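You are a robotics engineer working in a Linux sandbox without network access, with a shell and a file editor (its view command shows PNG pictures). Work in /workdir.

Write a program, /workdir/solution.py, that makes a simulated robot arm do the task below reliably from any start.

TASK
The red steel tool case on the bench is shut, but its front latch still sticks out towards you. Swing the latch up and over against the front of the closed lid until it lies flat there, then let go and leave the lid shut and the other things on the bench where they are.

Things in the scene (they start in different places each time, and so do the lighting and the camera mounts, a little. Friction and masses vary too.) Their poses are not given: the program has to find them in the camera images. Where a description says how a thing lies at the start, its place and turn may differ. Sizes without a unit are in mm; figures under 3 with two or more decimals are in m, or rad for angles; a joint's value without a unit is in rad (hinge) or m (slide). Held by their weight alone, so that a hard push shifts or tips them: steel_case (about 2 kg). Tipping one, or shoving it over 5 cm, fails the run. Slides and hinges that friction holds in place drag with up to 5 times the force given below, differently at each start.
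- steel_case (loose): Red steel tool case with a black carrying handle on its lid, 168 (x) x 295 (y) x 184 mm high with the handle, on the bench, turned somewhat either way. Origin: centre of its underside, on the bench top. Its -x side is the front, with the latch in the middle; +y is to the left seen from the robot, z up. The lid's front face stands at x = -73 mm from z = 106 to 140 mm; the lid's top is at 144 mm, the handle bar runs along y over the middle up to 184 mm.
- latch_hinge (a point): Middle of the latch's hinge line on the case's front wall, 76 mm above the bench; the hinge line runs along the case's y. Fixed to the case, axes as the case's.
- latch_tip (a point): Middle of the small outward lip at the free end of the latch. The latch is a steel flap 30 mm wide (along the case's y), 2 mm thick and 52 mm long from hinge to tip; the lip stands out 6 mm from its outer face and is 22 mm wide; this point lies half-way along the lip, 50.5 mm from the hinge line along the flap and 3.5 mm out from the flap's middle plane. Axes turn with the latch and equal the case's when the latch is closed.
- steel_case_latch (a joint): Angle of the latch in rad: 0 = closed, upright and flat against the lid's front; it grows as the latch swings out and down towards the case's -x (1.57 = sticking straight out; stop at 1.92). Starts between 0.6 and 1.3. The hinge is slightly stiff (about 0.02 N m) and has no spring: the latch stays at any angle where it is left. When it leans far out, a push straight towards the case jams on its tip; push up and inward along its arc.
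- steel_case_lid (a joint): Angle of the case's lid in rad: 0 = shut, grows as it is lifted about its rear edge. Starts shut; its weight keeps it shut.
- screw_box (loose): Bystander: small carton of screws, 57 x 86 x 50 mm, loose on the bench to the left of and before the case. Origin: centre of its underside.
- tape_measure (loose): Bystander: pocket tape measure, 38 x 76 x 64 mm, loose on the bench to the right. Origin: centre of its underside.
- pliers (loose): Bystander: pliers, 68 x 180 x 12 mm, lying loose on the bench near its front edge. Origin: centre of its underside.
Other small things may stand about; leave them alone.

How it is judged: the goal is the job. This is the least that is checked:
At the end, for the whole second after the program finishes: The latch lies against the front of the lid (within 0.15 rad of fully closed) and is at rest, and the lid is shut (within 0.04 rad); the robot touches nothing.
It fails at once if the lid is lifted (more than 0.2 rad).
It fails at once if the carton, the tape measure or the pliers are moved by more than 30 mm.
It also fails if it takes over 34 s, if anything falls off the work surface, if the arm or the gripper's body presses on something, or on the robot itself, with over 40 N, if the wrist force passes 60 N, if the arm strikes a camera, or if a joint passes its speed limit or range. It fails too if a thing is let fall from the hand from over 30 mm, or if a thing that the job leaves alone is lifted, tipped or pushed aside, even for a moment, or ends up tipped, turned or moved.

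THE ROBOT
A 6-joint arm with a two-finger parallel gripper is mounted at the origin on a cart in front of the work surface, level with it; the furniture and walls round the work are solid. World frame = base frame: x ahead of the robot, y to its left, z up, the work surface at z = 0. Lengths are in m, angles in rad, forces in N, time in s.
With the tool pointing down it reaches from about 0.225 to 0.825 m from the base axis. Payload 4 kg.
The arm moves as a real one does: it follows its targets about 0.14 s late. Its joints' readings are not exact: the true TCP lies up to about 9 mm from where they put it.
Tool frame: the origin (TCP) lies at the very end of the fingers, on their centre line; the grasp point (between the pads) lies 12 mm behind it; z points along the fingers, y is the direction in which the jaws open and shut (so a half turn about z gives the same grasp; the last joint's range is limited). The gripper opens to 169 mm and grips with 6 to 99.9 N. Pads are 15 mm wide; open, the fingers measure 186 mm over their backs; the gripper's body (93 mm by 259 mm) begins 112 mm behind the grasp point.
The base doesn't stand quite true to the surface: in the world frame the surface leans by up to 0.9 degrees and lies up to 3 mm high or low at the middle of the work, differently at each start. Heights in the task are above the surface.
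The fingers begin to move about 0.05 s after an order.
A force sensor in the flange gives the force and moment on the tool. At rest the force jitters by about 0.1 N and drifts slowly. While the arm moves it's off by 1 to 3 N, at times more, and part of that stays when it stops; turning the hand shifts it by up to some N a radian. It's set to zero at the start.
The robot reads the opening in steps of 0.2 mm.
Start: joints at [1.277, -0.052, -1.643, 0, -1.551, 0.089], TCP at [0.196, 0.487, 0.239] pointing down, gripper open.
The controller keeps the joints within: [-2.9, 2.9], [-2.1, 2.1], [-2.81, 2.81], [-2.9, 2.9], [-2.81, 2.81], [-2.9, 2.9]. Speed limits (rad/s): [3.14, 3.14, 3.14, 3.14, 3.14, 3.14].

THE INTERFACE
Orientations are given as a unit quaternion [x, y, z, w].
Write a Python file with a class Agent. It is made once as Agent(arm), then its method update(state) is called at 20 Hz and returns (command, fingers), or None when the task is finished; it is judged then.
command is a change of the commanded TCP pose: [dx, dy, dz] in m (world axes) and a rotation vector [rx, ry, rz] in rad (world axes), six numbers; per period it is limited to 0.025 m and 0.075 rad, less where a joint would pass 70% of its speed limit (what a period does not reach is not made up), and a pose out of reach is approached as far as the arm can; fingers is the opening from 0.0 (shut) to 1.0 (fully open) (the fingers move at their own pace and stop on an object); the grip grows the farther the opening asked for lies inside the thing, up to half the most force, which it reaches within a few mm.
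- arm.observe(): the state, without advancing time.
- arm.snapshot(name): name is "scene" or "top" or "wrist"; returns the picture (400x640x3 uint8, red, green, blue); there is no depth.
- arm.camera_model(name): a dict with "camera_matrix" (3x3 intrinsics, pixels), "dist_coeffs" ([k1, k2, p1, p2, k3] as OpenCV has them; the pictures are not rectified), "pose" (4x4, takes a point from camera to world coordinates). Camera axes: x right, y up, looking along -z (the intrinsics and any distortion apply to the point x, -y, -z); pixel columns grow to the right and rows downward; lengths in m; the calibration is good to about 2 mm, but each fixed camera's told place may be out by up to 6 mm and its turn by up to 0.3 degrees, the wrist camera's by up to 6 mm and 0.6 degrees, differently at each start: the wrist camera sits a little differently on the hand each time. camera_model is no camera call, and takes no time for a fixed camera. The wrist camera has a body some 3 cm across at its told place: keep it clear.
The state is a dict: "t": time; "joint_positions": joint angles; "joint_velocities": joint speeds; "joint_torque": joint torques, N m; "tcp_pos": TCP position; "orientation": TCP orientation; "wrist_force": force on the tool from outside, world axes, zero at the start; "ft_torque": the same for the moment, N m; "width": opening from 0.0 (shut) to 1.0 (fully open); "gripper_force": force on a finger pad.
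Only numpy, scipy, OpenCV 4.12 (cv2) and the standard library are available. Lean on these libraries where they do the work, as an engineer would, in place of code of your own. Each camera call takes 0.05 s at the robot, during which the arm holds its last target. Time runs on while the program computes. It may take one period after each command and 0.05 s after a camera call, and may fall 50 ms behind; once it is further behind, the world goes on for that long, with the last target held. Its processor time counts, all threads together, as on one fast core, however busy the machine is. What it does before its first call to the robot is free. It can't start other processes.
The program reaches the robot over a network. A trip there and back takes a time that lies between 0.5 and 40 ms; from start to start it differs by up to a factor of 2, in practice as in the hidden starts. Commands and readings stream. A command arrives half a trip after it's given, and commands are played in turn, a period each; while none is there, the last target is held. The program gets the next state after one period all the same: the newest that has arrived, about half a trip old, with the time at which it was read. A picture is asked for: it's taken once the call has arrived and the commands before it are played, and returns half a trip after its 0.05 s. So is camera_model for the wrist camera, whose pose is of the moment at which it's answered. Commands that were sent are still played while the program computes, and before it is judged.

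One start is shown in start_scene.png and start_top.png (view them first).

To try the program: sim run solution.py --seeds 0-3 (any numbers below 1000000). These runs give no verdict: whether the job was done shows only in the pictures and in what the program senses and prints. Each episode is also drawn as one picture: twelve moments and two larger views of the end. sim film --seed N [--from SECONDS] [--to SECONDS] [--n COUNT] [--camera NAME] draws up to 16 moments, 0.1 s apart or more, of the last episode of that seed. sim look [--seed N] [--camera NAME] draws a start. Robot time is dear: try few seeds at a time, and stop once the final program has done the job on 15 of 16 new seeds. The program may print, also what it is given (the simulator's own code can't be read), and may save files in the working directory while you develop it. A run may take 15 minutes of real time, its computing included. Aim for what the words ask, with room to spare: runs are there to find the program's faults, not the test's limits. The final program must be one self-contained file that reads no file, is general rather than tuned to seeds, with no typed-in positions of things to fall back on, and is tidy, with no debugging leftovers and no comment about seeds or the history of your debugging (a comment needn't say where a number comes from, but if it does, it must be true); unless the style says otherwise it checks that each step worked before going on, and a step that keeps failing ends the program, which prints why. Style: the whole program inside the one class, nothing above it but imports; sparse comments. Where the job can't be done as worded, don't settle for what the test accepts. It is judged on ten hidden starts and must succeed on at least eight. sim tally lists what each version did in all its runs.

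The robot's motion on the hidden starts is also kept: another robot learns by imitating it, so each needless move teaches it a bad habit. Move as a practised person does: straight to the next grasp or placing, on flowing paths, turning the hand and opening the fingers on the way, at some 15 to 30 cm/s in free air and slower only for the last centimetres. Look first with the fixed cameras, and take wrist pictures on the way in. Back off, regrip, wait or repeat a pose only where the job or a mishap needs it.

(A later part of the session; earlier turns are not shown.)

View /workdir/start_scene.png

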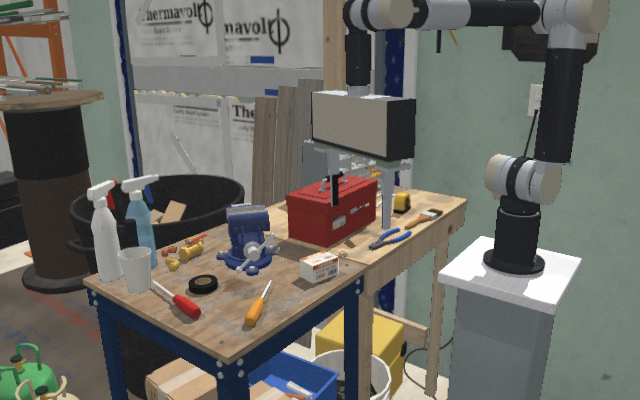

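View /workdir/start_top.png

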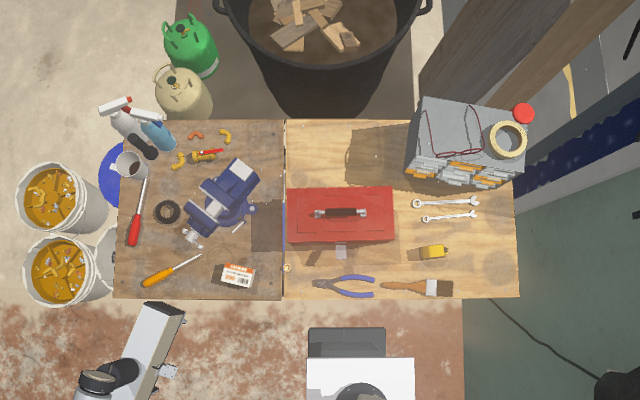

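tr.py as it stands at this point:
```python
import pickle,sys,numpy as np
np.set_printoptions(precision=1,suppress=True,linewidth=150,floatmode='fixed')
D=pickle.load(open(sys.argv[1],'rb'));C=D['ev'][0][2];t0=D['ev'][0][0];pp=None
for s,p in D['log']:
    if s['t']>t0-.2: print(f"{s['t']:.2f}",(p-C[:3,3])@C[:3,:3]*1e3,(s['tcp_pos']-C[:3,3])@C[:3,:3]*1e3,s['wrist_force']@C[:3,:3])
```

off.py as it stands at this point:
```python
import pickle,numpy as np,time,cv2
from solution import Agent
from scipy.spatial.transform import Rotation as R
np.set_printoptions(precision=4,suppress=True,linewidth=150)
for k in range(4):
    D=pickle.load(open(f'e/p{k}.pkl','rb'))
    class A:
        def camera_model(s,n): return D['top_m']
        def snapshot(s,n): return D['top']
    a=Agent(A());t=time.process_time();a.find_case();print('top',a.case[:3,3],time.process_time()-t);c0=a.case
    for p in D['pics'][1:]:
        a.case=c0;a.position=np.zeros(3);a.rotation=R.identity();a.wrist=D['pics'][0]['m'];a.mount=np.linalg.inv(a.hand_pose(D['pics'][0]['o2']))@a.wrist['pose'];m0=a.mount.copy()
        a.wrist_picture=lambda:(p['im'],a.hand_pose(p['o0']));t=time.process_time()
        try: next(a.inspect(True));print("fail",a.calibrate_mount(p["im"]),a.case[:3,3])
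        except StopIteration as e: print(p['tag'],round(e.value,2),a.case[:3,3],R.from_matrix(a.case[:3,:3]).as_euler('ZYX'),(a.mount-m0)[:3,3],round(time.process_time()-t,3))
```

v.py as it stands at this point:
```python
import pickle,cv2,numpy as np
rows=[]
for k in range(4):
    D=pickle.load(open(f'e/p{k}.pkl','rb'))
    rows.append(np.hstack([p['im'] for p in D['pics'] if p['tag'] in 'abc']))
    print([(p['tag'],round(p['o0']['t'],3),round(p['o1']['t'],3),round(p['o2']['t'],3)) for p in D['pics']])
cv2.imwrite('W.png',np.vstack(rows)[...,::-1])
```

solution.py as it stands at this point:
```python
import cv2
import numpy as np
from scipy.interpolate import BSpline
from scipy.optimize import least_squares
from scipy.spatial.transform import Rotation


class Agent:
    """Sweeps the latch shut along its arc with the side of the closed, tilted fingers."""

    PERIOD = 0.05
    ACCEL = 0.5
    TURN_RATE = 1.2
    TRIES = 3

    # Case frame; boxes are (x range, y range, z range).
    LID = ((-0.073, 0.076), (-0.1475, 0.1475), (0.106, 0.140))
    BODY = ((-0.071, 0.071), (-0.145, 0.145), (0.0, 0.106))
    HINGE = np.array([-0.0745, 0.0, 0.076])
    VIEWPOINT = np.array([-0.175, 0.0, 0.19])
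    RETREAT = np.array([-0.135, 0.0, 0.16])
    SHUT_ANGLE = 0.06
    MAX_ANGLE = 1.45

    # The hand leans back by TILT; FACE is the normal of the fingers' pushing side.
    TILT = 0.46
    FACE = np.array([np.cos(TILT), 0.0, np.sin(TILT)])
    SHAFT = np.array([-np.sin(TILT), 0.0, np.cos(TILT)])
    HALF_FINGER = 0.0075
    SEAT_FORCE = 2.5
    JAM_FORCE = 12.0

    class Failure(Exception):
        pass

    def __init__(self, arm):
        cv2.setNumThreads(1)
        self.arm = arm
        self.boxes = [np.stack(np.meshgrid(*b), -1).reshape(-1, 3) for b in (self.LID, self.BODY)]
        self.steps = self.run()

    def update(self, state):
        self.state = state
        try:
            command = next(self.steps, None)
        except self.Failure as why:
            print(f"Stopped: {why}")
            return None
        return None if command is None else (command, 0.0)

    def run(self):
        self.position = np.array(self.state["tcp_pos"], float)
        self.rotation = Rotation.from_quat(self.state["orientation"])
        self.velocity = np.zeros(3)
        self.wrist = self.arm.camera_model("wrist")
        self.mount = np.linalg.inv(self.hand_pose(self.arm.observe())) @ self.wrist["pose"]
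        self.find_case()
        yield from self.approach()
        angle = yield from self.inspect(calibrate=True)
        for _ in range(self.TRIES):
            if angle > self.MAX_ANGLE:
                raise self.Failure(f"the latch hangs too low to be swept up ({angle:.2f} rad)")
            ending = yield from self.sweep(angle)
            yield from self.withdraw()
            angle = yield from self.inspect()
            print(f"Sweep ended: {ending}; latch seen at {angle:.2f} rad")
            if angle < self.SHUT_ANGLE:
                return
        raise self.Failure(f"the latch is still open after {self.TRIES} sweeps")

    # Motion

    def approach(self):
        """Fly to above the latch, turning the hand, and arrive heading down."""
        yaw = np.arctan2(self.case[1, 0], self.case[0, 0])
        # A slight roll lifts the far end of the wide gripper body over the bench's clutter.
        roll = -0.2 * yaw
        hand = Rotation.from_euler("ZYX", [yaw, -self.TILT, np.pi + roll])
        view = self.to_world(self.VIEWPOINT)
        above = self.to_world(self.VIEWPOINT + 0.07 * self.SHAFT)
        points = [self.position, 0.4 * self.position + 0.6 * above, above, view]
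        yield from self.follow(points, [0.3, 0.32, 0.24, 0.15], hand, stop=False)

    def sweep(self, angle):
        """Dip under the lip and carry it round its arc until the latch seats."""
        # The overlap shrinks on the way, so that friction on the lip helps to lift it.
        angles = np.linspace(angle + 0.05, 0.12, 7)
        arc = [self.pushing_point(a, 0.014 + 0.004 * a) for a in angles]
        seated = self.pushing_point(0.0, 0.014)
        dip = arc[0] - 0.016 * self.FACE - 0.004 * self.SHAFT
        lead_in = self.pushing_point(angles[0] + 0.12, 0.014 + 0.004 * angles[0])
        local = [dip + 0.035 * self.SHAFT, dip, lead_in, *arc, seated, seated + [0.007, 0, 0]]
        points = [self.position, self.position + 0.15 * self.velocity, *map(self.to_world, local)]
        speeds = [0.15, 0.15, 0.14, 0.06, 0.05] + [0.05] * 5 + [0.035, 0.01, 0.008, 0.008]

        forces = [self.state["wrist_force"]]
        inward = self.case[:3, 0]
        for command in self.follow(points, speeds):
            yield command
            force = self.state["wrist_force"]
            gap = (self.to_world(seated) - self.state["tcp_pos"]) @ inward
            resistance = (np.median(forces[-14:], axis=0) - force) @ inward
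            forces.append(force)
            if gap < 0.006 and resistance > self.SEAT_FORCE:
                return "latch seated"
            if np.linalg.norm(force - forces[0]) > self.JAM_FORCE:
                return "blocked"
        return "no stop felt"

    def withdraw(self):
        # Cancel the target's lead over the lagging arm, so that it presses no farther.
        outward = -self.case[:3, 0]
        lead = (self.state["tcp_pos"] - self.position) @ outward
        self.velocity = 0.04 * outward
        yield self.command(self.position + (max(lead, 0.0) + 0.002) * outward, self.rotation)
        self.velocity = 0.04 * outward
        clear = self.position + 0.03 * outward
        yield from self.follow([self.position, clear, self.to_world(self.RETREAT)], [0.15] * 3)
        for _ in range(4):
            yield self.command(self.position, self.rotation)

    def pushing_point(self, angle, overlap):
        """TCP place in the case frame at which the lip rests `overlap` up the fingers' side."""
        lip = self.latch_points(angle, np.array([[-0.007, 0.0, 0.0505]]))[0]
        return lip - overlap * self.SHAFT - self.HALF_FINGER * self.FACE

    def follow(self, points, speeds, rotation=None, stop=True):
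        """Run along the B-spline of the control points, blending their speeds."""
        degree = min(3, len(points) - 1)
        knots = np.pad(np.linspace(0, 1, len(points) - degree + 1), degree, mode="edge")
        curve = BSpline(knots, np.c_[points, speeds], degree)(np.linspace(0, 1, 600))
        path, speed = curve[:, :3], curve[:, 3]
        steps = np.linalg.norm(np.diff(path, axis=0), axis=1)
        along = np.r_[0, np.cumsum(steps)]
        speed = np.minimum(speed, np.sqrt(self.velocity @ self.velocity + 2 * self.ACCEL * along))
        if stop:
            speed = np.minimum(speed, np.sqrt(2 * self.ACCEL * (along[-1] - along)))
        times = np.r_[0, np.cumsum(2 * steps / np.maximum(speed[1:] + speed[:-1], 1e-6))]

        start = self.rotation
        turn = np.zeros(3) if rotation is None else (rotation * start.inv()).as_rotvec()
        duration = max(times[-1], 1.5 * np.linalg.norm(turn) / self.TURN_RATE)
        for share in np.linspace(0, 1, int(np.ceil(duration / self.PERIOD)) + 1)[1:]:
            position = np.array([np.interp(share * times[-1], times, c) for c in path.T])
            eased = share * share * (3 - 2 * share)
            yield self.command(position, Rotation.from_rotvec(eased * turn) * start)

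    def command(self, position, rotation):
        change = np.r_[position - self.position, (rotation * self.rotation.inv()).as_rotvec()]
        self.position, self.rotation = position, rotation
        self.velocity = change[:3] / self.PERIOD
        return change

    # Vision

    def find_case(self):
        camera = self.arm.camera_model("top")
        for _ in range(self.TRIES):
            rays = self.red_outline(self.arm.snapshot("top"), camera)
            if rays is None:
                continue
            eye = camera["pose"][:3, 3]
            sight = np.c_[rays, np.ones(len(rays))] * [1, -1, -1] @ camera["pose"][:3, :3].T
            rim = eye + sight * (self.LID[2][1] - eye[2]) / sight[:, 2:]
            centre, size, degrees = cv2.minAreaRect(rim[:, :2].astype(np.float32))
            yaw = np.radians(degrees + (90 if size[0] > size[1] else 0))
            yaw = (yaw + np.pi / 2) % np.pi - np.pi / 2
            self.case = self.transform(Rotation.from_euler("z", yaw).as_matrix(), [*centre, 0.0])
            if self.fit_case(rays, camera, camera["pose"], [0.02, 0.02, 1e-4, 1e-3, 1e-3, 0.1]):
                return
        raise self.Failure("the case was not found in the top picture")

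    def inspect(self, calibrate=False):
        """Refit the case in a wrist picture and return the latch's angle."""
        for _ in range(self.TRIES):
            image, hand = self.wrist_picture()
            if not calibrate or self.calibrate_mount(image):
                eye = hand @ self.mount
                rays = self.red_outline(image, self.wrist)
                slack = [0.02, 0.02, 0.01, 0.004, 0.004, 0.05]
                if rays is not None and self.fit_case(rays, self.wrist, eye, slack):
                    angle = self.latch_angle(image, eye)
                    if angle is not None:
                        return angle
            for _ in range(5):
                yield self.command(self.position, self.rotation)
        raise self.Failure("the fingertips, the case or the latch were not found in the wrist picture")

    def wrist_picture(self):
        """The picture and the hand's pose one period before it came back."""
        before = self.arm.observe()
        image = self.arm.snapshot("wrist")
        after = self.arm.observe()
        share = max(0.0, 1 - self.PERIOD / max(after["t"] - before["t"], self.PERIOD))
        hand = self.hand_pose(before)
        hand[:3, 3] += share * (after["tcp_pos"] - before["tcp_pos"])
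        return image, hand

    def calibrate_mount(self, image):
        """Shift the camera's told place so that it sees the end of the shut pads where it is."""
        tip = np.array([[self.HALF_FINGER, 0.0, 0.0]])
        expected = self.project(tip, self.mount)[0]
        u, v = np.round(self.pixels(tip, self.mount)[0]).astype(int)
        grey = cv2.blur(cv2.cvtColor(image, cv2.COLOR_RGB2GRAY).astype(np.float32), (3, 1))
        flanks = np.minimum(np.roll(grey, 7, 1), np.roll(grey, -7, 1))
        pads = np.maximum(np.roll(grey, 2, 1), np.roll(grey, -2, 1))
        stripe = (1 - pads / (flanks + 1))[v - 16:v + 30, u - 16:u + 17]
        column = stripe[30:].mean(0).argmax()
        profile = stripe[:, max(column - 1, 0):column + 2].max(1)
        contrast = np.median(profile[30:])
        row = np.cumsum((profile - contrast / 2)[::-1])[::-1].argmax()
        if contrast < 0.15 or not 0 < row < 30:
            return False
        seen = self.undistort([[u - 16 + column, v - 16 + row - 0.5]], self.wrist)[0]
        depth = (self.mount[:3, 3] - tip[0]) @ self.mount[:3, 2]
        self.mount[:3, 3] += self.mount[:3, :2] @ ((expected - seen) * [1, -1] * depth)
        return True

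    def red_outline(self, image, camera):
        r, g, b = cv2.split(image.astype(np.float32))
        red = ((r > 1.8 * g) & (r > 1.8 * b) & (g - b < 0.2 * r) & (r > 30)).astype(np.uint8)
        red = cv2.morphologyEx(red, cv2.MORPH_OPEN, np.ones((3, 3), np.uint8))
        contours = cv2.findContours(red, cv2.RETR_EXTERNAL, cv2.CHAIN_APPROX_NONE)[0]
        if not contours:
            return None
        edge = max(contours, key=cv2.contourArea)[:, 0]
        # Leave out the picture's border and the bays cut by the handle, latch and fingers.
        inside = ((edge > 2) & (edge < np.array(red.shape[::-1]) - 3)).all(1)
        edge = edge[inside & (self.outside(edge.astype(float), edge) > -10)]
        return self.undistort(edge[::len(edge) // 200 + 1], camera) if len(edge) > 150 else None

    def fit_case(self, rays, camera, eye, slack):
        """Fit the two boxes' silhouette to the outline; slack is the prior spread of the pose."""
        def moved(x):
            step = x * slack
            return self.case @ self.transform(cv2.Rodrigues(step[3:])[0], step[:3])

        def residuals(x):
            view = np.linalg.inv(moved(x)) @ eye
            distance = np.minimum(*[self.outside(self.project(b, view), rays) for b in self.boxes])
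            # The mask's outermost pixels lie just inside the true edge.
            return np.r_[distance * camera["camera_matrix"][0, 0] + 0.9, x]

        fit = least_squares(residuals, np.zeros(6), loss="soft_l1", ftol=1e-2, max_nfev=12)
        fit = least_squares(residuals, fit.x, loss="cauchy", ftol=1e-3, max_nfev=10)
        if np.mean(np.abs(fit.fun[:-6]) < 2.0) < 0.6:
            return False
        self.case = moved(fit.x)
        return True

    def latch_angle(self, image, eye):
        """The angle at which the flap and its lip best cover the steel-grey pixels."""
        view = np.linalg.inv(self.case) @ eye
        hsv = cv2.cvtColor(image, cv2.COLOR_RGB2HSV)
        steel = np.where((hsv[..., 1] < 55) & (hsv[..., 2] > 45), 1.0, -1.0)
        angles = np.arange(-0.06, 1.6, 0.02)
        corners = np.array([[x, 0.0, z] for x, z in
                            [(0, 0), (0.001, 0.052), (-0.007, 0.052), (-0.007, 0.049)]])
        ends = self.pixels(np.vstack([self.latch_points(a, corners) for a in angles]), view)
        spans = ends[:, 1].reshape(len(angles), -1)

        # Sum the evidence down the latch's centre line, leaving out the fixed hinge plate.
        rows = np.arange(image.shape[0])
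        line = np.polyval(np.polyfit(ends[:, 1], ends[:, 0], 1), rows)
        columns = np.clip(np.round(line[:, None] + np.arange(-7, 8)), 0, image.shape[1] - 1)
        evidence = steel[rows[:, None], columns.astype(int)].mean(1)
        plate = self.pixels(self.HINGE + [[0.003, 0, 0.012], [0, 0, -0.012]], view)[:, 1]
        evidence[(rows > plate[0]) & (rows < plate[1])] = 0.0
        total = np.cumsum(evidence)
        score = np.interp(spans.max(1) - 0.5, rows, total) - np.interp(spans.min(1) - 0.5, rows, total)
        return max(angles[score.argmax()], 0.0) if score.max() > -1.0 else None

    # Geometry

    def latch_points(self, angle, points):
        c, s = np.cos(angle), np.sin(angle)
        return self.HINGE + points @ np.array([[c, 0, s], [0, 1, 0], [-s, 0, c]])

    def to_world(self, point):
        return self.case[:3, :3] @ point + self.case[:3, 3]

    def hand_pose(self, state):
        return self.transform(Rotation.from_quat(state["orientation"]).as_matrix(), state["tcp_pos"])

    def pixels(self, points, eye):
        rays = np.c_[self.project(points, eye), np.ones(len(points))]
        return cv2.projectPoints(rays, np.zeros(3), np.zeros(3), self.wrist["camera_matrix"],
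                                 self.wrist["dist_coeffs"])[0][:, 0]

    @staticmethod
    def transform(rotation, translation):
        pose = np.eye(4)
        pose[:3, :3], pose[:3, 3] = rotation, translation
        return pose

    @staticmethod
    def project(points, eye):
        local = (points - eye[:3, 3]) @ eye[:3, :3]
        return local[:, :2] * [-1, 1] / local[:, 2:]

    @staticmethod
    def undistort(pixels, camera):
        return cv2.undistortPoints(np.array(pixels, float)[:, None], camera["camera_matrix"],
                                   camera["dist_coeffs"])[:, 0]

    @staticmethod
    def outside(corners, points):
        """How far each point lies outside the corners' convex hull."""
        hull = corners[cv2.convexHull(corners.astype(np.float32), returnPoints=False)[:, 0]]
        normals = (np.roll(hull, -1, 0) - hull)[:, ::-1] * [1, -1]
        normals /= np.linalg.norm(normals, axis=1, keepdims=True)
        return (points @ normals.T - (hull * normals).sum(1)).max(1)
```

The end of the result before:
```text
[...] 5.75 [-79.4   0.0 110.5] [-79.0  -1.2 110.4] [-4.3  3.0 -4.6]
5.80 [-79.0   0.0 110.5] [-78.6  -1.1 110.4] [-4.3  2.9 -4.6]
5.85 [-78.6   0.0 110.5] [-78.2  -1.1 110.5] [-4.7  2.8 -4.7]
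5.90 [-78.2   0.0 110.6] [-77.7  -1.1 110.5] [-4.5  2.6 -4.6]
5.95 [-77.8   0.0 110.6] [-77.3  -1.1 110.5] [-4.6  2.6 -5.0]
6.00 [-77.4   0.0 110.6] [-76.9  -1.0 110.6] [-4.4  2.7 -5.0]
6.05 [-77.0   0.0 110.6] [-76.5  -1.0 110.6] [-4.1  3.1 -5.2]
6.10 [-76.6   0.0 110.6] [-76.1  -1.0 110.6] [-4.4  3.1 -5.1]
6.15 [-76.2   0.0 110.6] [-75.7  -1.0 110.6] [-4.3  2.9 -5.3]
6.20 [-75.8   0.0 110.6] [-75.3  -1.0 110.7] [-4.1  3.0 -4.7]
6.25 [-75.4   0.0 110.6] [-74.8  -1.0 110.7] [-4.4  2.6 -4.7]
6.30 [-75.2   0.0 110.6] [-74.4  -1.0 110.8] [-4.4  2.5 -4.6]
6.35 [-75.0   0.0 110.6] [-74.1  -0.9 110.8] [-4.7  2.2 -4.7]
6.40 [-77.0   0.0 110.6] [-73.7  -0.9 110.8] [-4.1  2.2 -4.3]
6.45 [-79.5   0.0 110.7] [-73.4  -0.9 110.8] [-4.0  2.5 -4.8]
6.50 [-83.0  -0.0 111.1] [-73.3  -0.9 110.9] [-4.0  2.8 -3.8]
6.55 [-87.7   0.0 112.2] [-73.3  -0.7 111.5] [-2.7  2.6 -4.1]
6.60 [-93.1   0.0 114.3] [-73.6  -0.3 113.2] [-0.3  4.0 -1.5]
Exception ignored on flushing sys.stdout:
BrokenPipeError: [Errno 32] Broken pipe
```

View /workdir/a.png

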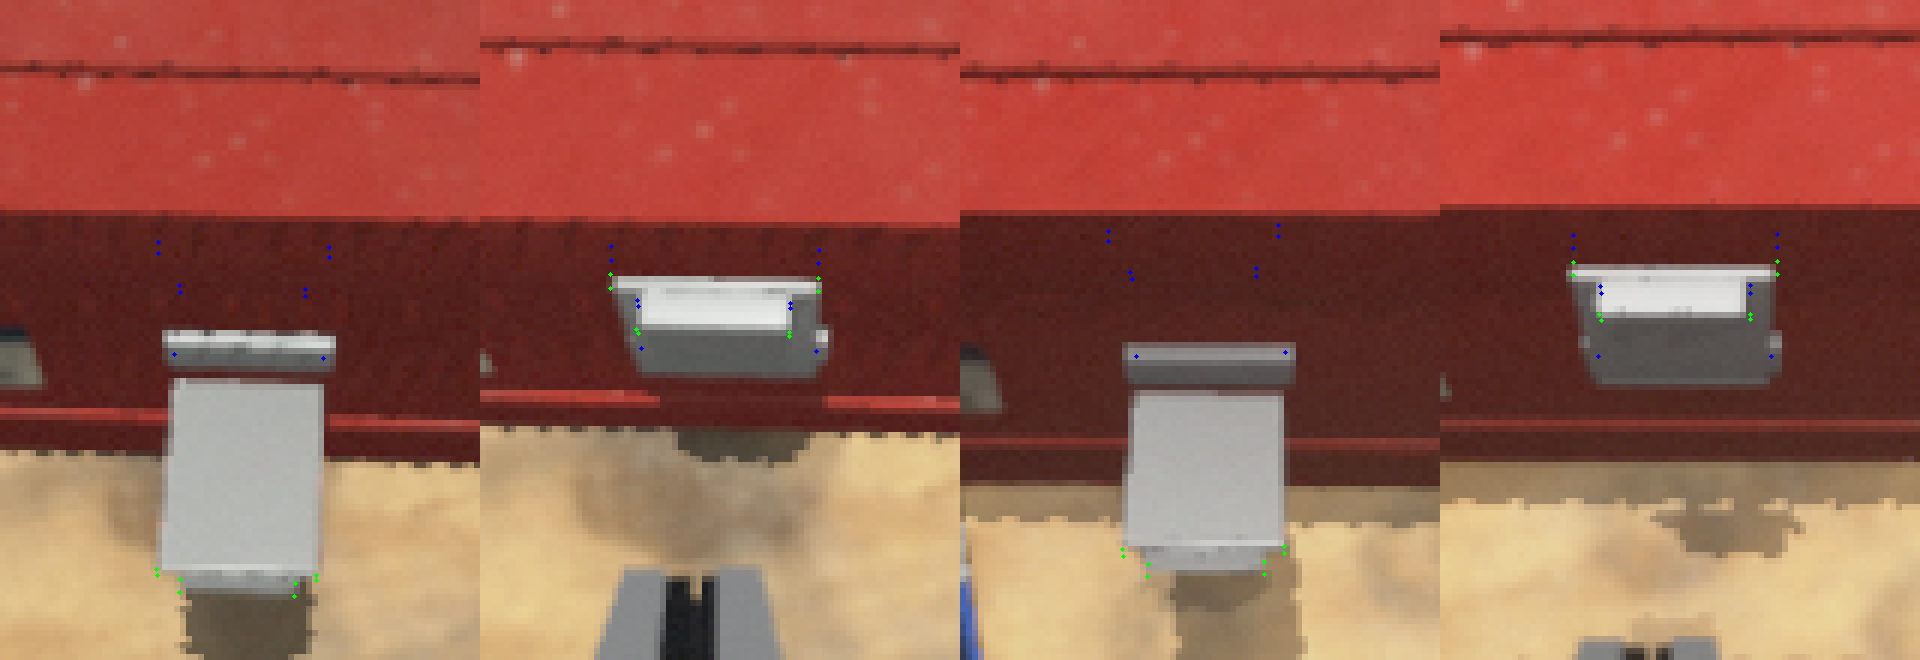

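```bash
cd /workdir; cat > m.py <<'E'
import pickle,glob,numpy as np,cv2
from solution import Agent
from scipy.spatial.transform import Rotation as R
np.set_printoptions(precision=1,suppress=True,linewidth=150,floatmode='fixed')
for f in glob.glob('L/*.pkl'):
    D=pickle.load(open(f,'rb'));C=D['ev'][0][2];print(f,D['mount'][:3,3]*1e3)
    for e in D['ev']: M=np.linalg.inv(C)@e[2];print(e[0],M[:3,3]*1e3,R.from_matrix(M[:3,:3]).as_rotvec(degrees=True))
    for e0,e1 in zip(D['ev'],D['ev'][1:]):
        C=e1[2];P=np.array([(s['tcp_pos']-C[:3,3])@C[:3,:3] for s,_ in D['log'] if e0[0]<s['t']<e1[0]]);print('deepest in final case frame',P[P[:,0].argmax()]*1e3)
out=[]
for k in range(4):
    D=pickle.load(open(f'e/p{k}.pkl','rb'))
    class A:
        def camera_model(s,n): return D['top_m']
        def snapshot(s,n): return D['top']
    a=Agent(A());a.find_case();p=D['pics'][-1];a.wrist=p['m'];eye=p['m']['pose']
    a.fit_case(a.red_outline(p['im'],a.wrist),a.wrist,eye,[0.02, 0.02, 0.01, 0.004, 0.004, 0.05]);v=np.linalg.inv(a.case)@eye
    c=a.pixels(a.HINGE[None],v)[0].astype(int)-[30,20];o=cv2.resize(p['im'][c[1]:c[1]+70,c[0]:c[0]+60],None,fx=8,fy=8,interpolation=cv2.INTER_NEAREST)
    for x in (-.074,-.076,-.078,-.080):
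        for q in a.pixels(np.array([[x,y,.076] for y in (-.015,.015)]),v): cv2.circle(o,tuple(((q-c+.5)*8).astype(int)),3,(0,255,0),-1)
    out.append(o)
cv2.imwrite('a.png',np.hstack(out)[...,::-1])
E
python3 m.py; python3 tr.py L/6757_1418.pkl | sed -n '108,230p' | awk 'NR%1==0' | cut -c1-90 | grep -E '\[ ?-(8|9)[0-9]\.'; sim film --seed 3 --from 3 --to 6.3 --n 12 --camera wrist
```

View /workdir/a.png

```text
L/6757_1418.pkl [  74.5    4.9 -223.6]
2.0 [-0.0  0.0  0.0] [-0.0 -0.0  0.0]
7.45 [16.9  2.9 -1.0] [ 3.1  0.2 -0.7]
9.7583 [21.0  2.6 -1.1] [ 3.1  0.3 -1.0]
12.0083 [25.9  2.4 -1.0] [ 3.1  0.2 -1.2]
deepest in final case frame [-90.5   1.1 111.7]
deepest in final case frame [-90.4  -1.0 108.0]
deepest in final case frame [-90.4  -1.5 109.1]
L/5465_-24.pkl [  75.9    4.9 -223.3]
2.25 [-0.0  0.0  0.0] [ 0.0 -0.0 -0.0]
6.4 [ 0.7 -0.3  0.1] [-0.0  0.0  0.1]
8.6083 [1.2 0.1 0.0] [0.1 0.1 0.0]
10.8083 [1.7 0.1 0.1] [0.0 0.1 0.1]
deepest in final case frame [-87.5  -0.6 108.3]
deepest in final case frame [-87.5  -1.2 108.0]
deepest in final case frame [-87.6  -1.0 107.9]
8.01 [-97.7  -1.9 121.6] [-110.9   -2.2  139.1] [-0.6  4.0 -0.4]
8.06 [-94.5  -1.9 117.2] [-106.4   -2.5  134.2] [ 0.3  3.1 -0.7]
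8.11 [-91.7  -1.8 113.1] [-102.2   -2.9  129.4] [-0.8  3.1 -1.3]
8.16 [-89.1  -1.7 109.3] [-98.3  -3.3 124.6] [ 0.6  2.1 -0.8]
8.21 [-86.8  -1.6 106.0] [-94.6  -3.9 120.0] [ 0.6  3.0 -1.0]
8.26 [-84.3  -1.5 103.3] [-91.6  -4.1 115.6] [-0.1  3.6 -0.5]
8.31 [-81.5  -1.4 102.1] [-89.0  -3.6 111.6] [ 0.3  4.0 -0.5]
8.36 [-79.0  -1.5 103.2] [-86.6  -3.4 108.0] [-0.8  4.1 -1.1]
8.41 [-77.0  -1.6 104.9] [-84.1  -3.2 105.2] [-1.7  3.2 -1.6]
8.46 [-75.0  -1.7 106.3] [-81.6  -3.1 103.5] [-1.5  3.6 -1.8]
8.91 [-83.1  -1.9 110.5] [-69.0  -2.2 108.5] [-2.2  3.5 -3.2]
8.96 [-88.5  -1.9 112.9] [-69.4  -1.9 110.5] [ 1.1  4.4 -1.0]
9.01 [-94.2  -2.1 116.9] [-71.5  -1.7 112.3] [ 0.8  3.6 -0.7]
9.06 [-99.2  -2.3 121.9] [-75.8  -1.9 113.3] [ 0.4  3.5 -0.5]
9.11 [-103.6   -2.5  127.6] [-81.2  -2.3 114.6] [ 0.3  2.8 -0.7]
9.16 [-107.3   -2.8  133.7] [-86.9  -2.6 117.2] [-0.5  3.2 -1.2]
9.21 [-110.5   -3.1  140.0] [-92.4  -2.8 121.0] [-0.4  3.6 -0.6]
9.26 [-113.0   -3.4  145.8] [-97.3  -2.7 125.9] [ 0.1  2.6 -1.5]
10.16 [-97.4  -2.5 130.2] [-108.2   -3.5  150.6] [-1.3  3.2 -0.2]
10.21 [-94.1  -2.2 125.0] [-104.7   -2.9  146.2] [-0.2  4.5  0.1]
10.26 [-91.1  -2.0 120.0] [-100.9   -2.3  141.4] [-0.4  4.0 -0.3]
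10.31 [-88.4  -1.8 115.4] [-97.2  -2.0 136.1] [ 0.1  3.2 -0.9]
10.36 [-85.9  -1.6 111.3] [-93.9  -2.1 130.6] [-0.1  3.9 -2.1]
10.41 [-83.6  -1.4 107.6] [-90.8  -2.2 125.0] [-1.2  3.8 -1.8]
10.46 [-81.2  -1.3 104.5] [-88.0  -2.4 119.8] [-0.5  3.1 -1.1]
10.51 [-78.6  -1.2 102.5] [-85.4  -2.6 115.1] [-1.1  3.1 -2.3]
10.56 [-75.7  -1.3 102.7] [-82.9  -2.7 110.9] [ 0.3  3.0 -1.9]
10.61 [-73.6  -1.4 104.3] [-80.5  -2.9 107.2] [-0.4  3.4 -0.7]
11.21 [-83.7  -1.7 113.2] [-64.7  -2.0 110.6] [-0.1  3.5 -0.8]
11.26 [-89.5  -1.8 117.1] [-66.8  -1.4 112.5] [ 0.8  4.0 -0.1]
11.31 [-94.6  -2.0 122.1] [-71.1  -1.5 113.6] [ 0.2  3.3 -1.4]
11.36 [-99.0  -2.2 127.8] [-76.5  -1.8 114.9] [-0.9  3.3 -2.0]
11.41 [-102.8   -2.5  133.9] [-82.3  -2.1 117.5] [-0.6  4.0 -2.6]
11.46 [-106.0   -2.8  140.2] [-87.8  -2.3 121.3] [-0.0  3.7 -1.6]
11.51 [-108.6   -3.0  145.9] [-92.7  -2.2 126.2] [ 0.3  4.2 -2.3]
11.56 [-110.4   -3.3  150.7] [-97.2  -1.9 131.8] [-1.2  3.3 -1.2]
picture: /workdir/pics/part_0_3.png
```

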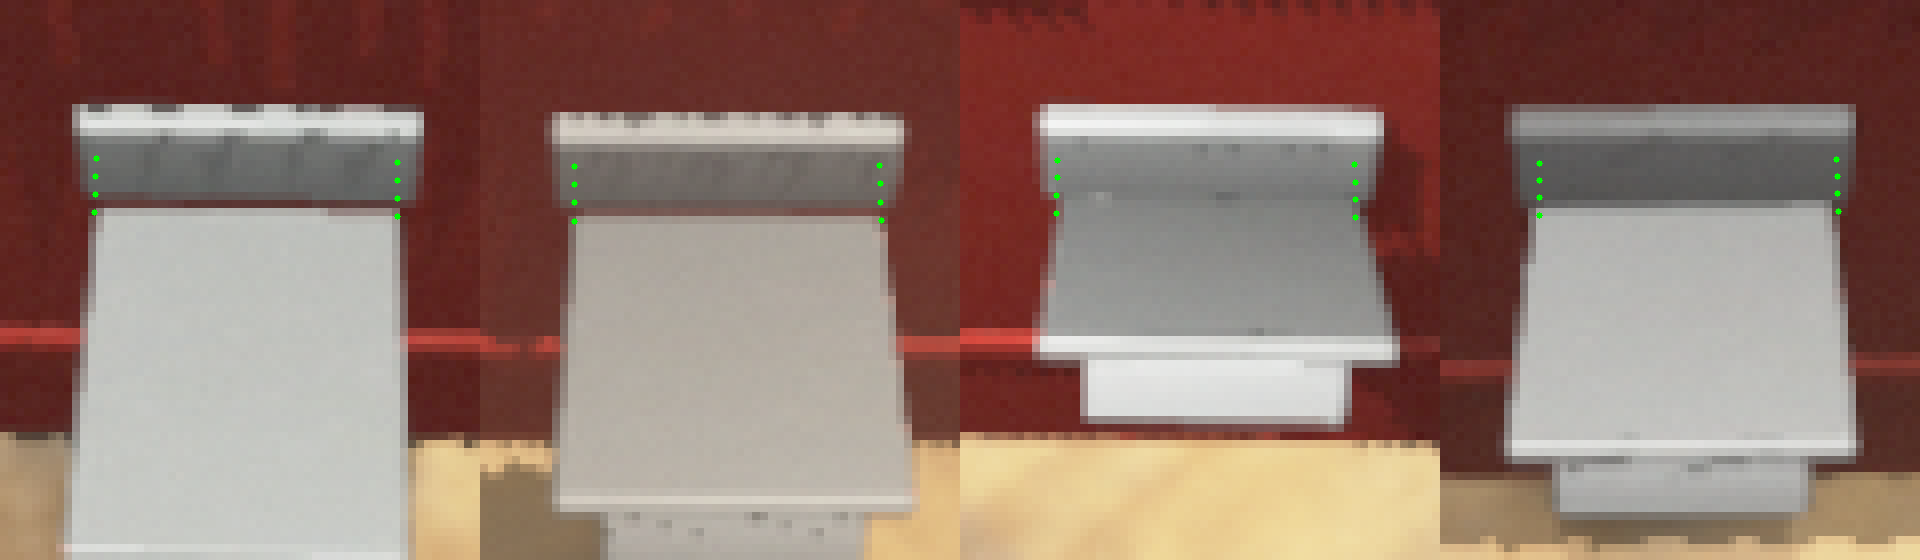

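```bash
cd /workdir; cat > ov2.py <<'E'
import pickle,sys,numpy as np,cv2
from solution import Agent
from scipy.spatial.transform import Rotation as R
a=Agent(None);rows=[]
for f in sys.argv[1:]:
    D=pickle.load(open(f,'rb'));a.wrist=D['wrist'];row=[]
    for (im,_),(t,an,C,eye) in list(zip(D['pics'],D['ev']))[:2]:
        v=np.linalg.inv(C)@eye;o=cv2.resize(im[:260,100:540],None,fx=2,fy=2);print(R.from_matrix(C[:3,:3]).as_euler('ZYX',degrees=True))
        tf=lambda p:((p-[100,0]+.25)*2).astype(np.int32)
        for b in a.boxes: cv2.polylines(o,[cv2.convexHull(tf(a.pixels(b,v)))],True,(0,255,0),1)
        q=a.red_outline(im,a.wrist);K=a.wrist['camera_matrix']
        for p in tf(q*K[0,0]+K[:2,2]): cv2.circle(o,tuple(p),1,(0,255,255),-1)
        row.append(o)
    rows.append(np.hstack(row))
cv2.imwrite('a.png',np.vstack(rows)[...,::-1])
E
python3 ov2.py L/*.pkl
```

View /workdir/a.png

View /workdir/pics/part_0_3.png

```text
[-16.58983813  -0.9468382    0.57832393]
[-16.47588618  -0.93748047   0.55196538]
[-9.64488187  0.04090843 -2.98742767]
[-10.39372994   0.18256475   0.12831837]
```

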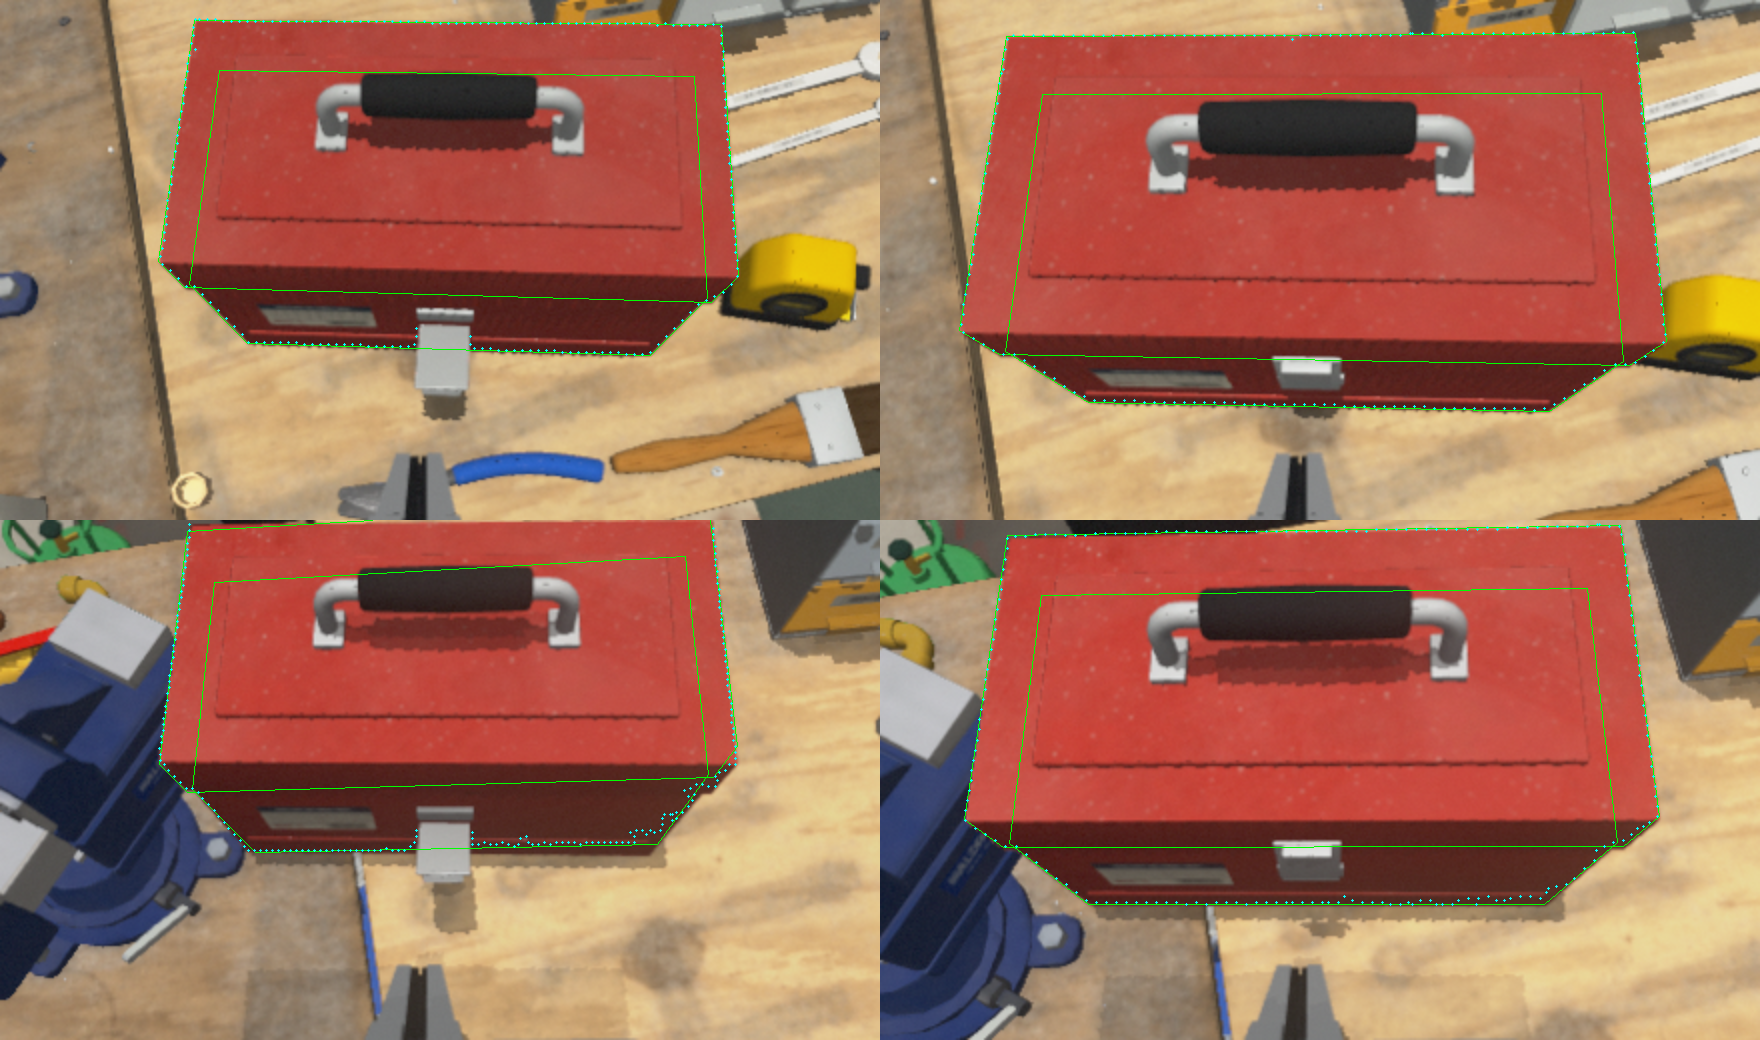

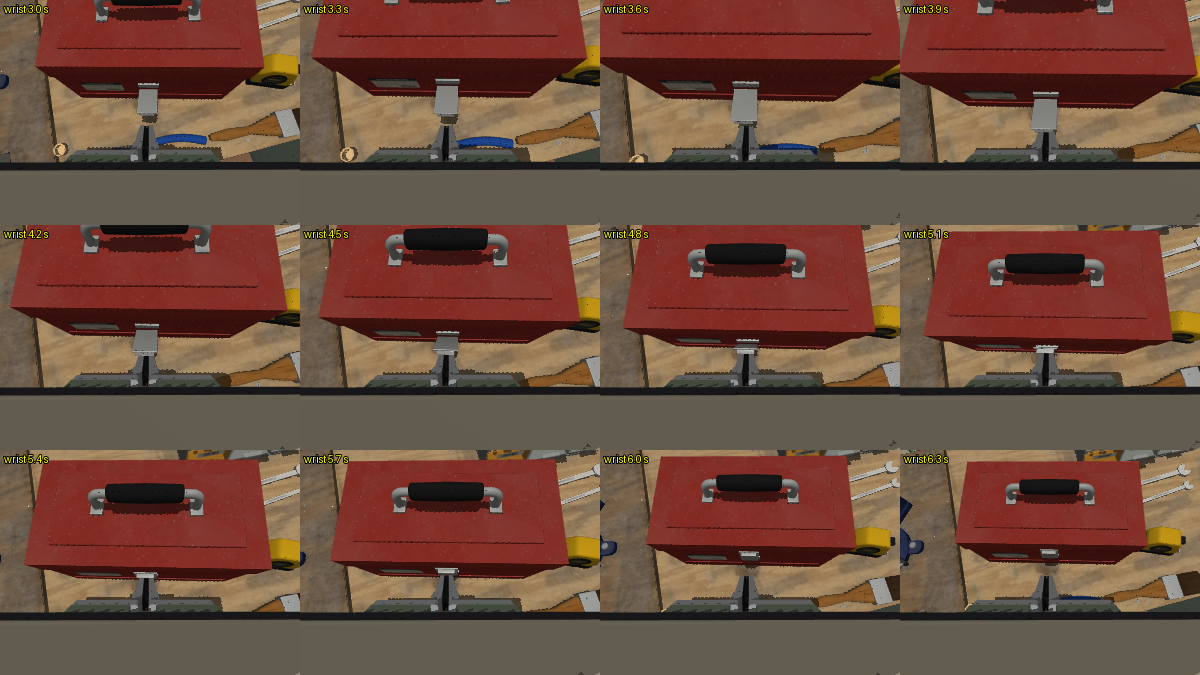

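```bash
cd /workdir; cat > mk.py <<'E'
import pickle,glob,numpy as np,cv2
ims=[pickle.load(open(f'e/p{k}.pkl','rb'))['pics'][1]['im'] for k in range(4)]+[pickle.load(open('L/6757_1418.pkl','rb'))['pics'][0][0]]+[pickle.load(open(f'd/p{k}.pkl','rb'))['wrist'] for k in (0,3)]+[cv2.imread(f'pics/look_{k}.png')[...,::-1] for k in (12,21,3,26,42)]
print(ims[4][160,420],ims[4][162,400],ims[4][170,400],ims[1][100,400],ims[1][170,400],ims[1][200,60],ims[1][250,100],ims[5][100,100],ims[6][100,100])
out=[]
for im in ims:
    r,g,b=cv2.split(im.astype(np.float32))
    red=((r>1.4*g)&(np.abs(g-b)<.25*(r-b))&(r>30))
    red=cv2.morphologyEx(red.astype(np.uint8),cv2.MORPH_OPEN,np.ones((3,3),np.uint8))>0
    o=im.copy();o[red]=(0,255,0);out.append(o[:320])
cv2.imwrite('a.png',np.vstack([np.hstack(out[i:i+3]) for i in range(0,12,3)])[...,::-1])
E
python3 mk.py
```

View /workdir/a.png

```text
[122  59  49] [80 43 35] [145 123  95] [180  74  66] [101  50  40] [182 146 118] [191 172 145] [138 107  86] [161 117  86]
```

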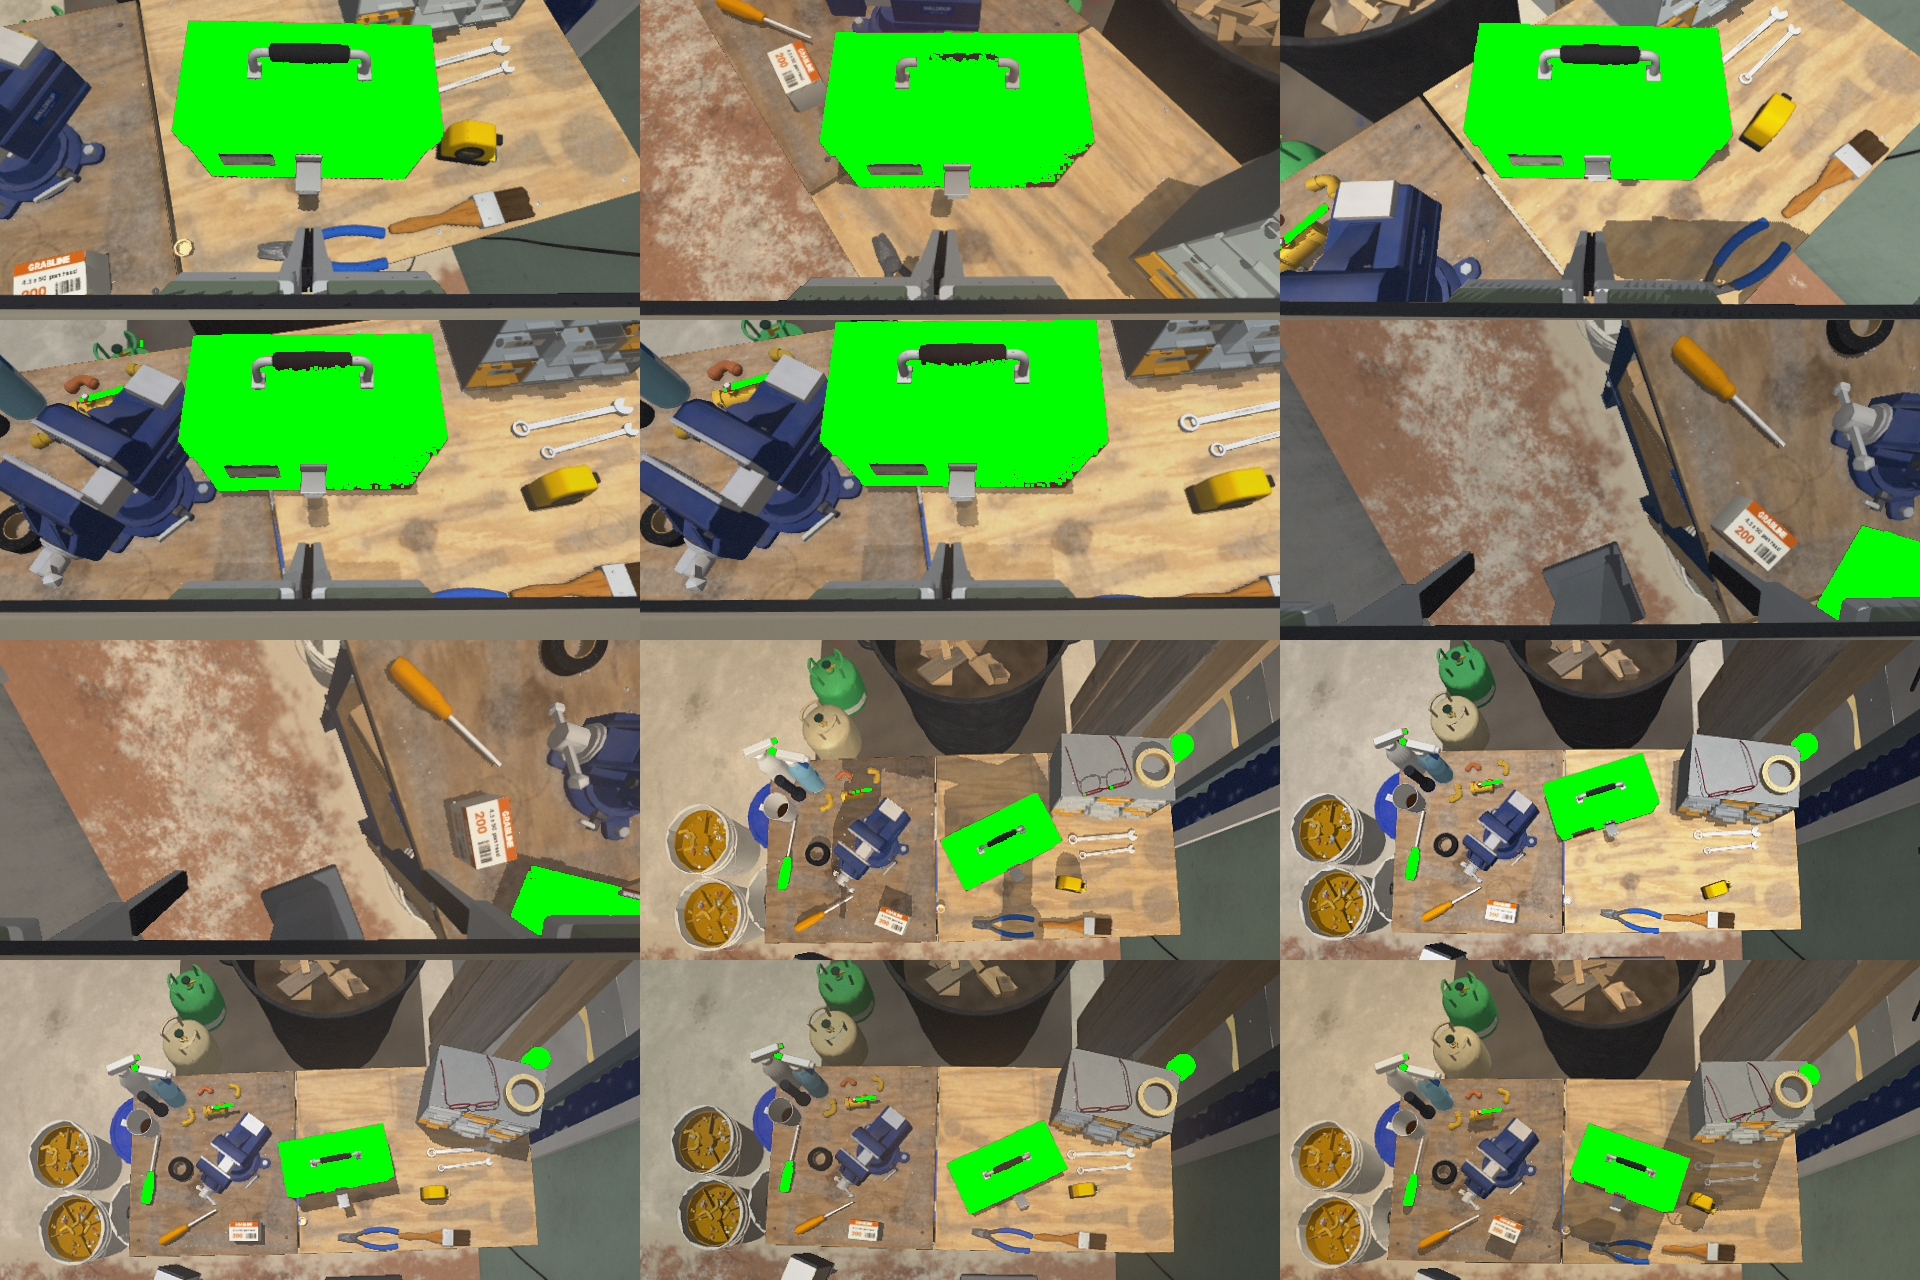

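```bash
cd /workdir; python3 - <<'E'
s=open('solution.py').read()
def rep(a,b):
    global s
    assert s.count(a)==1,a
    s=s.replace(a,b)
rep("[-0.0745, 0.0, 0.076])","[-0.079, 0.0, 0.076])\n    PLATE = np.array([[-0.070, 0.0, 0.088], [-0.075, 0.0, 0.064]])")
rep("[-0.175, 0.0, 0.19]","[-0.16, 0.0, 0.195]")
rep("[-0.135, 0.0, 0.16]","[-0.135, 0.0, 0.175]")
rep("self.VIEWPOINT + 0.07 * self.SHAFT","self.VIEWPOINT + [-0.01, 0.0, 0.065]")
rep("    HALF_FINGER = 0.0075\n    SEAT_FORCE = 2.5","    HALF_PAD = 0.0075\n    HALF_FINGER = 0.0085\n    SEAT_FORCE = 1.8")
rep("tip = np.array([[self.HALF_FINGER","tip = np.array([[self.HALF_PAD")
rep("seated + [0.007, 0, 0]","seated + [0.003, 0, 0]")
rep("[0.035, 0.01, 0.008, 0.008]","[0.035, 0.012, 0.007, 0.007]")
rep("gap < 0.006","gap < 0.003")
rep("""        outward = -self.case[:3, 0]
        lead = (self.state["tcp_pos"] - self.position) @ outward
        self.velocity = 0.04 * outward
""","""        outward = -self.case[:3, :3] @ self.FACE
        lead = (self.state["tcp_pos"] - self.position) @ outward
""")
rep("""    def red_outline(self, image, camera):
        r, g, b = cv2.split(image.astype(np.float32))
        red = ((r > 1.8 * g) & (r > 1.8 * b) & (g - b < 0.2 * r) & (r > 30)).astype(np.uint8)
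        red = cv2.morphologyEx(red, cv2.MORPH_OPEN, np.ones((3, 3), np.uint8))
""","""    @staticmethod
    def red_mask(image):
        r, g, b = cv2.split(image.astype(np.float32))
        red = (r > 1.5 * g) & (np.abs(g - b) < 0.38 * (r - b)) & (r > 25)
        return cv2.medianBlur(red.astype(np.uint8), 3)

    def red_outline(self, image, camera):
        red = cv2.morphologyEx(self.red_mask(image), cv2.MORPH_OPEN, np.ones((3, 3), np.uint8))
""")
rep("""        steel = np.where((hsv[..., 1] < 55) & (hsv[..., 2] > 45), 1.0, -1.0)
""","""        steel = (hsv[..., 1] < 55) & (hsv[..., 2] > 45)
        # Against the case's wall, whatever isn't red is steel.
        foot = int(self.pixels(np.array([[self.BODY[0][0], 0.0, 0.006]]), view)[0, 1])
        steel[:foot] = self.red_mask(image)[:foot] == 0
""")
rep("evidence = steel[rows[:, None], columns.astype(int)].mean(1)","evidence = 2 * steel[rows[:, None], columns.astype(int)].mean(1) - 1")
rep("self.HINGE + [[0.003, 0, 0.012], [0, 0, -0.012]]","self.PLATE")
rep("0.01, 0.004, 0.004, 0.05","0.01, 0.002, 0.002, 0.05")
rep("+ 0.9, x]","+ 0.7, x]")
open('solution.py','w').write(s)
E
python3 off.py
cat > re.txt <<'E'
import pickle,glob,numpy as np
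from solution import Agent
from scipy.spatial.transform import Rotation as R
np.set_printoptions(precision=1,suppress=True,linewidth=150,floatmode='fixed')
a=Agent(None)
for f in sorted(glob.glob('L/*.pkl')):
    D=pickle.load(open(f,'rb'));a.wrist=D['wrist'];a.mount=D['mount'];print(f)
    for p,e in zip(D['pics'],D['ev']):
        a.case=a.transform(R.from_euler('z',np.arctan2(e[2][1,0],e[2][0,0])+.02).as_matrix(),e[2][:3,3]+[.012,-.012,.005]);a.wrist_picture=lambda:p
        try: next(a.inspect())
        except StopIteration as x: print(' ',round(x.value,2),a.case[:3,3]*1e3,R.from_matrix(a.case[:3,:3]).as_euler('ZYX',degrees=True))
E
python3 - < re.txt
```

```text
top [ 0.541  -0.0024 -0.    ] 0.026592078000000074
a 1.1 [ 0.5446 -0.0012  0.0046] [-0.288  -0.0141  0.0132] [0.0024 0.001  0.0005] 0.037
mv 1.12 [ 0.5448 -0.0012  0.0046] [-0.2884 -0.0167  0.0135] [0.0024 0.001  0.0005] 0.036
b 1.1 [ 0.5448 -0.0015  0.0045] [-0.2895 -0.0156  0.01  ] [0.0024 0.001  0.0005] 0.032
mv 1.1 [ 0.5447 -0.0018  0.0046] [-0.291  -0.0163  0.0041] [0.0024 0.001  0.0005] 0.037
c 1.08 [ 0.545  -0.0013  0.0046] [-0.289  -0.017   0.0093] [0.0024 0.001  0.0005] 0.038
top [0.5417 0.1777 0.    ] 0.02745074199999986
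a 0.94 [0.5511 0.1659 0.0041] [0.9482 0.0178 0.0006] [0.0059 0.0061 0.0013] 0.05
mv 0.92 [0.5512 0.1665 0.0043] [0.9486 0.0118 0.0031] [0.0059 0.0061 0.0013] 0.044
b 0.9 [0.5517 0.167  0.0043] [0.9489 0.0074 0.0007] [0.0059 0.0061 0.0013] 0.047
mv 0.92 [0.5516 0.1669 0.0043] [0.9516 0.0103 0.0004] [0.0059 0.0061 0.0013] 0.044
c 0.92 [0.5517 0.1673 0.004 ] [0.9488 0.012  0.0005] [0.0059 0.0061 0.0013] 0.045
top [0.6451 0.057  0.    ] 0.020457125000000076
a 0.7 [0.6443 0.0503 0.0033] [-0.7263 -0.0002  0.0147] [ 0.0066 -0.0005  0.0015] 0.038
mv 0.72 [0.6445 0.0504 0.003 ] [-0.7257 -0.0001  0.015 ] [ 0.0066 -0.0005  0.0015] 0.039
b 0.7 [0.6428 0.0512 0.0026] [-0.7302 -0.0004  0.0019] [ 0.0052 -0.0005  0.0012] 0.021
mv 0.7 [0.6432 0.0513 0.0022] [-0.7292 -0.0012  0.0035] [ 0.0052 -0.0005  0.0012] 0.031
c 0.72 [0.6435 0.0522 0.0024] [-0.7265 -0.0009  0.0101] [ 0.0052 -0.0005  0.0012] 0.039
top [0.6346 0.154  0.    ] 0.021742209999999984
a 0.94 [0.6471 0.1477 0.0046] [-0.1797  0.0007  0.0006] [0.001  0.001  0.0002] 0.041
mv 0.92 [0.6471 0.1477 0.0045] [-0.1806  0.0006 -0.0005] [0.001  0.001  0.0002] 0.038
b 0.94 [0.647  0.1481 0.0045] [-0.1791  0.001  -0.0003] [0.001  0.001  0.0002] 0.043
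mv 0.94 [0.6466 0.1483 0.0044] [-0.1796  0.001  -0.0005] [0.0003 0.001  0.0001] 0.039
c 0.94 [0.6459 0.1486 0.0038] [-0.1781  0.0017 -0.0008] [-0.0004  0.001  -0.0001] 0.045
L/5465_-24.pkl
  1.1 [545.0  -1.7   4.5] [-16.5  -0.8   0.8]
  0.0 [545.4  -2.4   4.7] [-16.5  -0.9   0.5]
  0.0 [546.1  -2.2   4.7] [-16.5  -1.0   0.8]
  0.0 [546.5  -2.3   4.7] [-16.5  -0.9   0.7]
L/6757_1418.pkl
  0.94 [647.2 147.6   4.1] [-10.3   0.0  -0.0]
  0.0 [665.9 143.7   4.3] [-10.6   0.4  -0.0]
  0.0 [670.6 142.6   4.1] [-10.8   0.1  -0.0]
  0.0 [675.4 141.6   4.1] [-11.0   0.1  -0.0]
```

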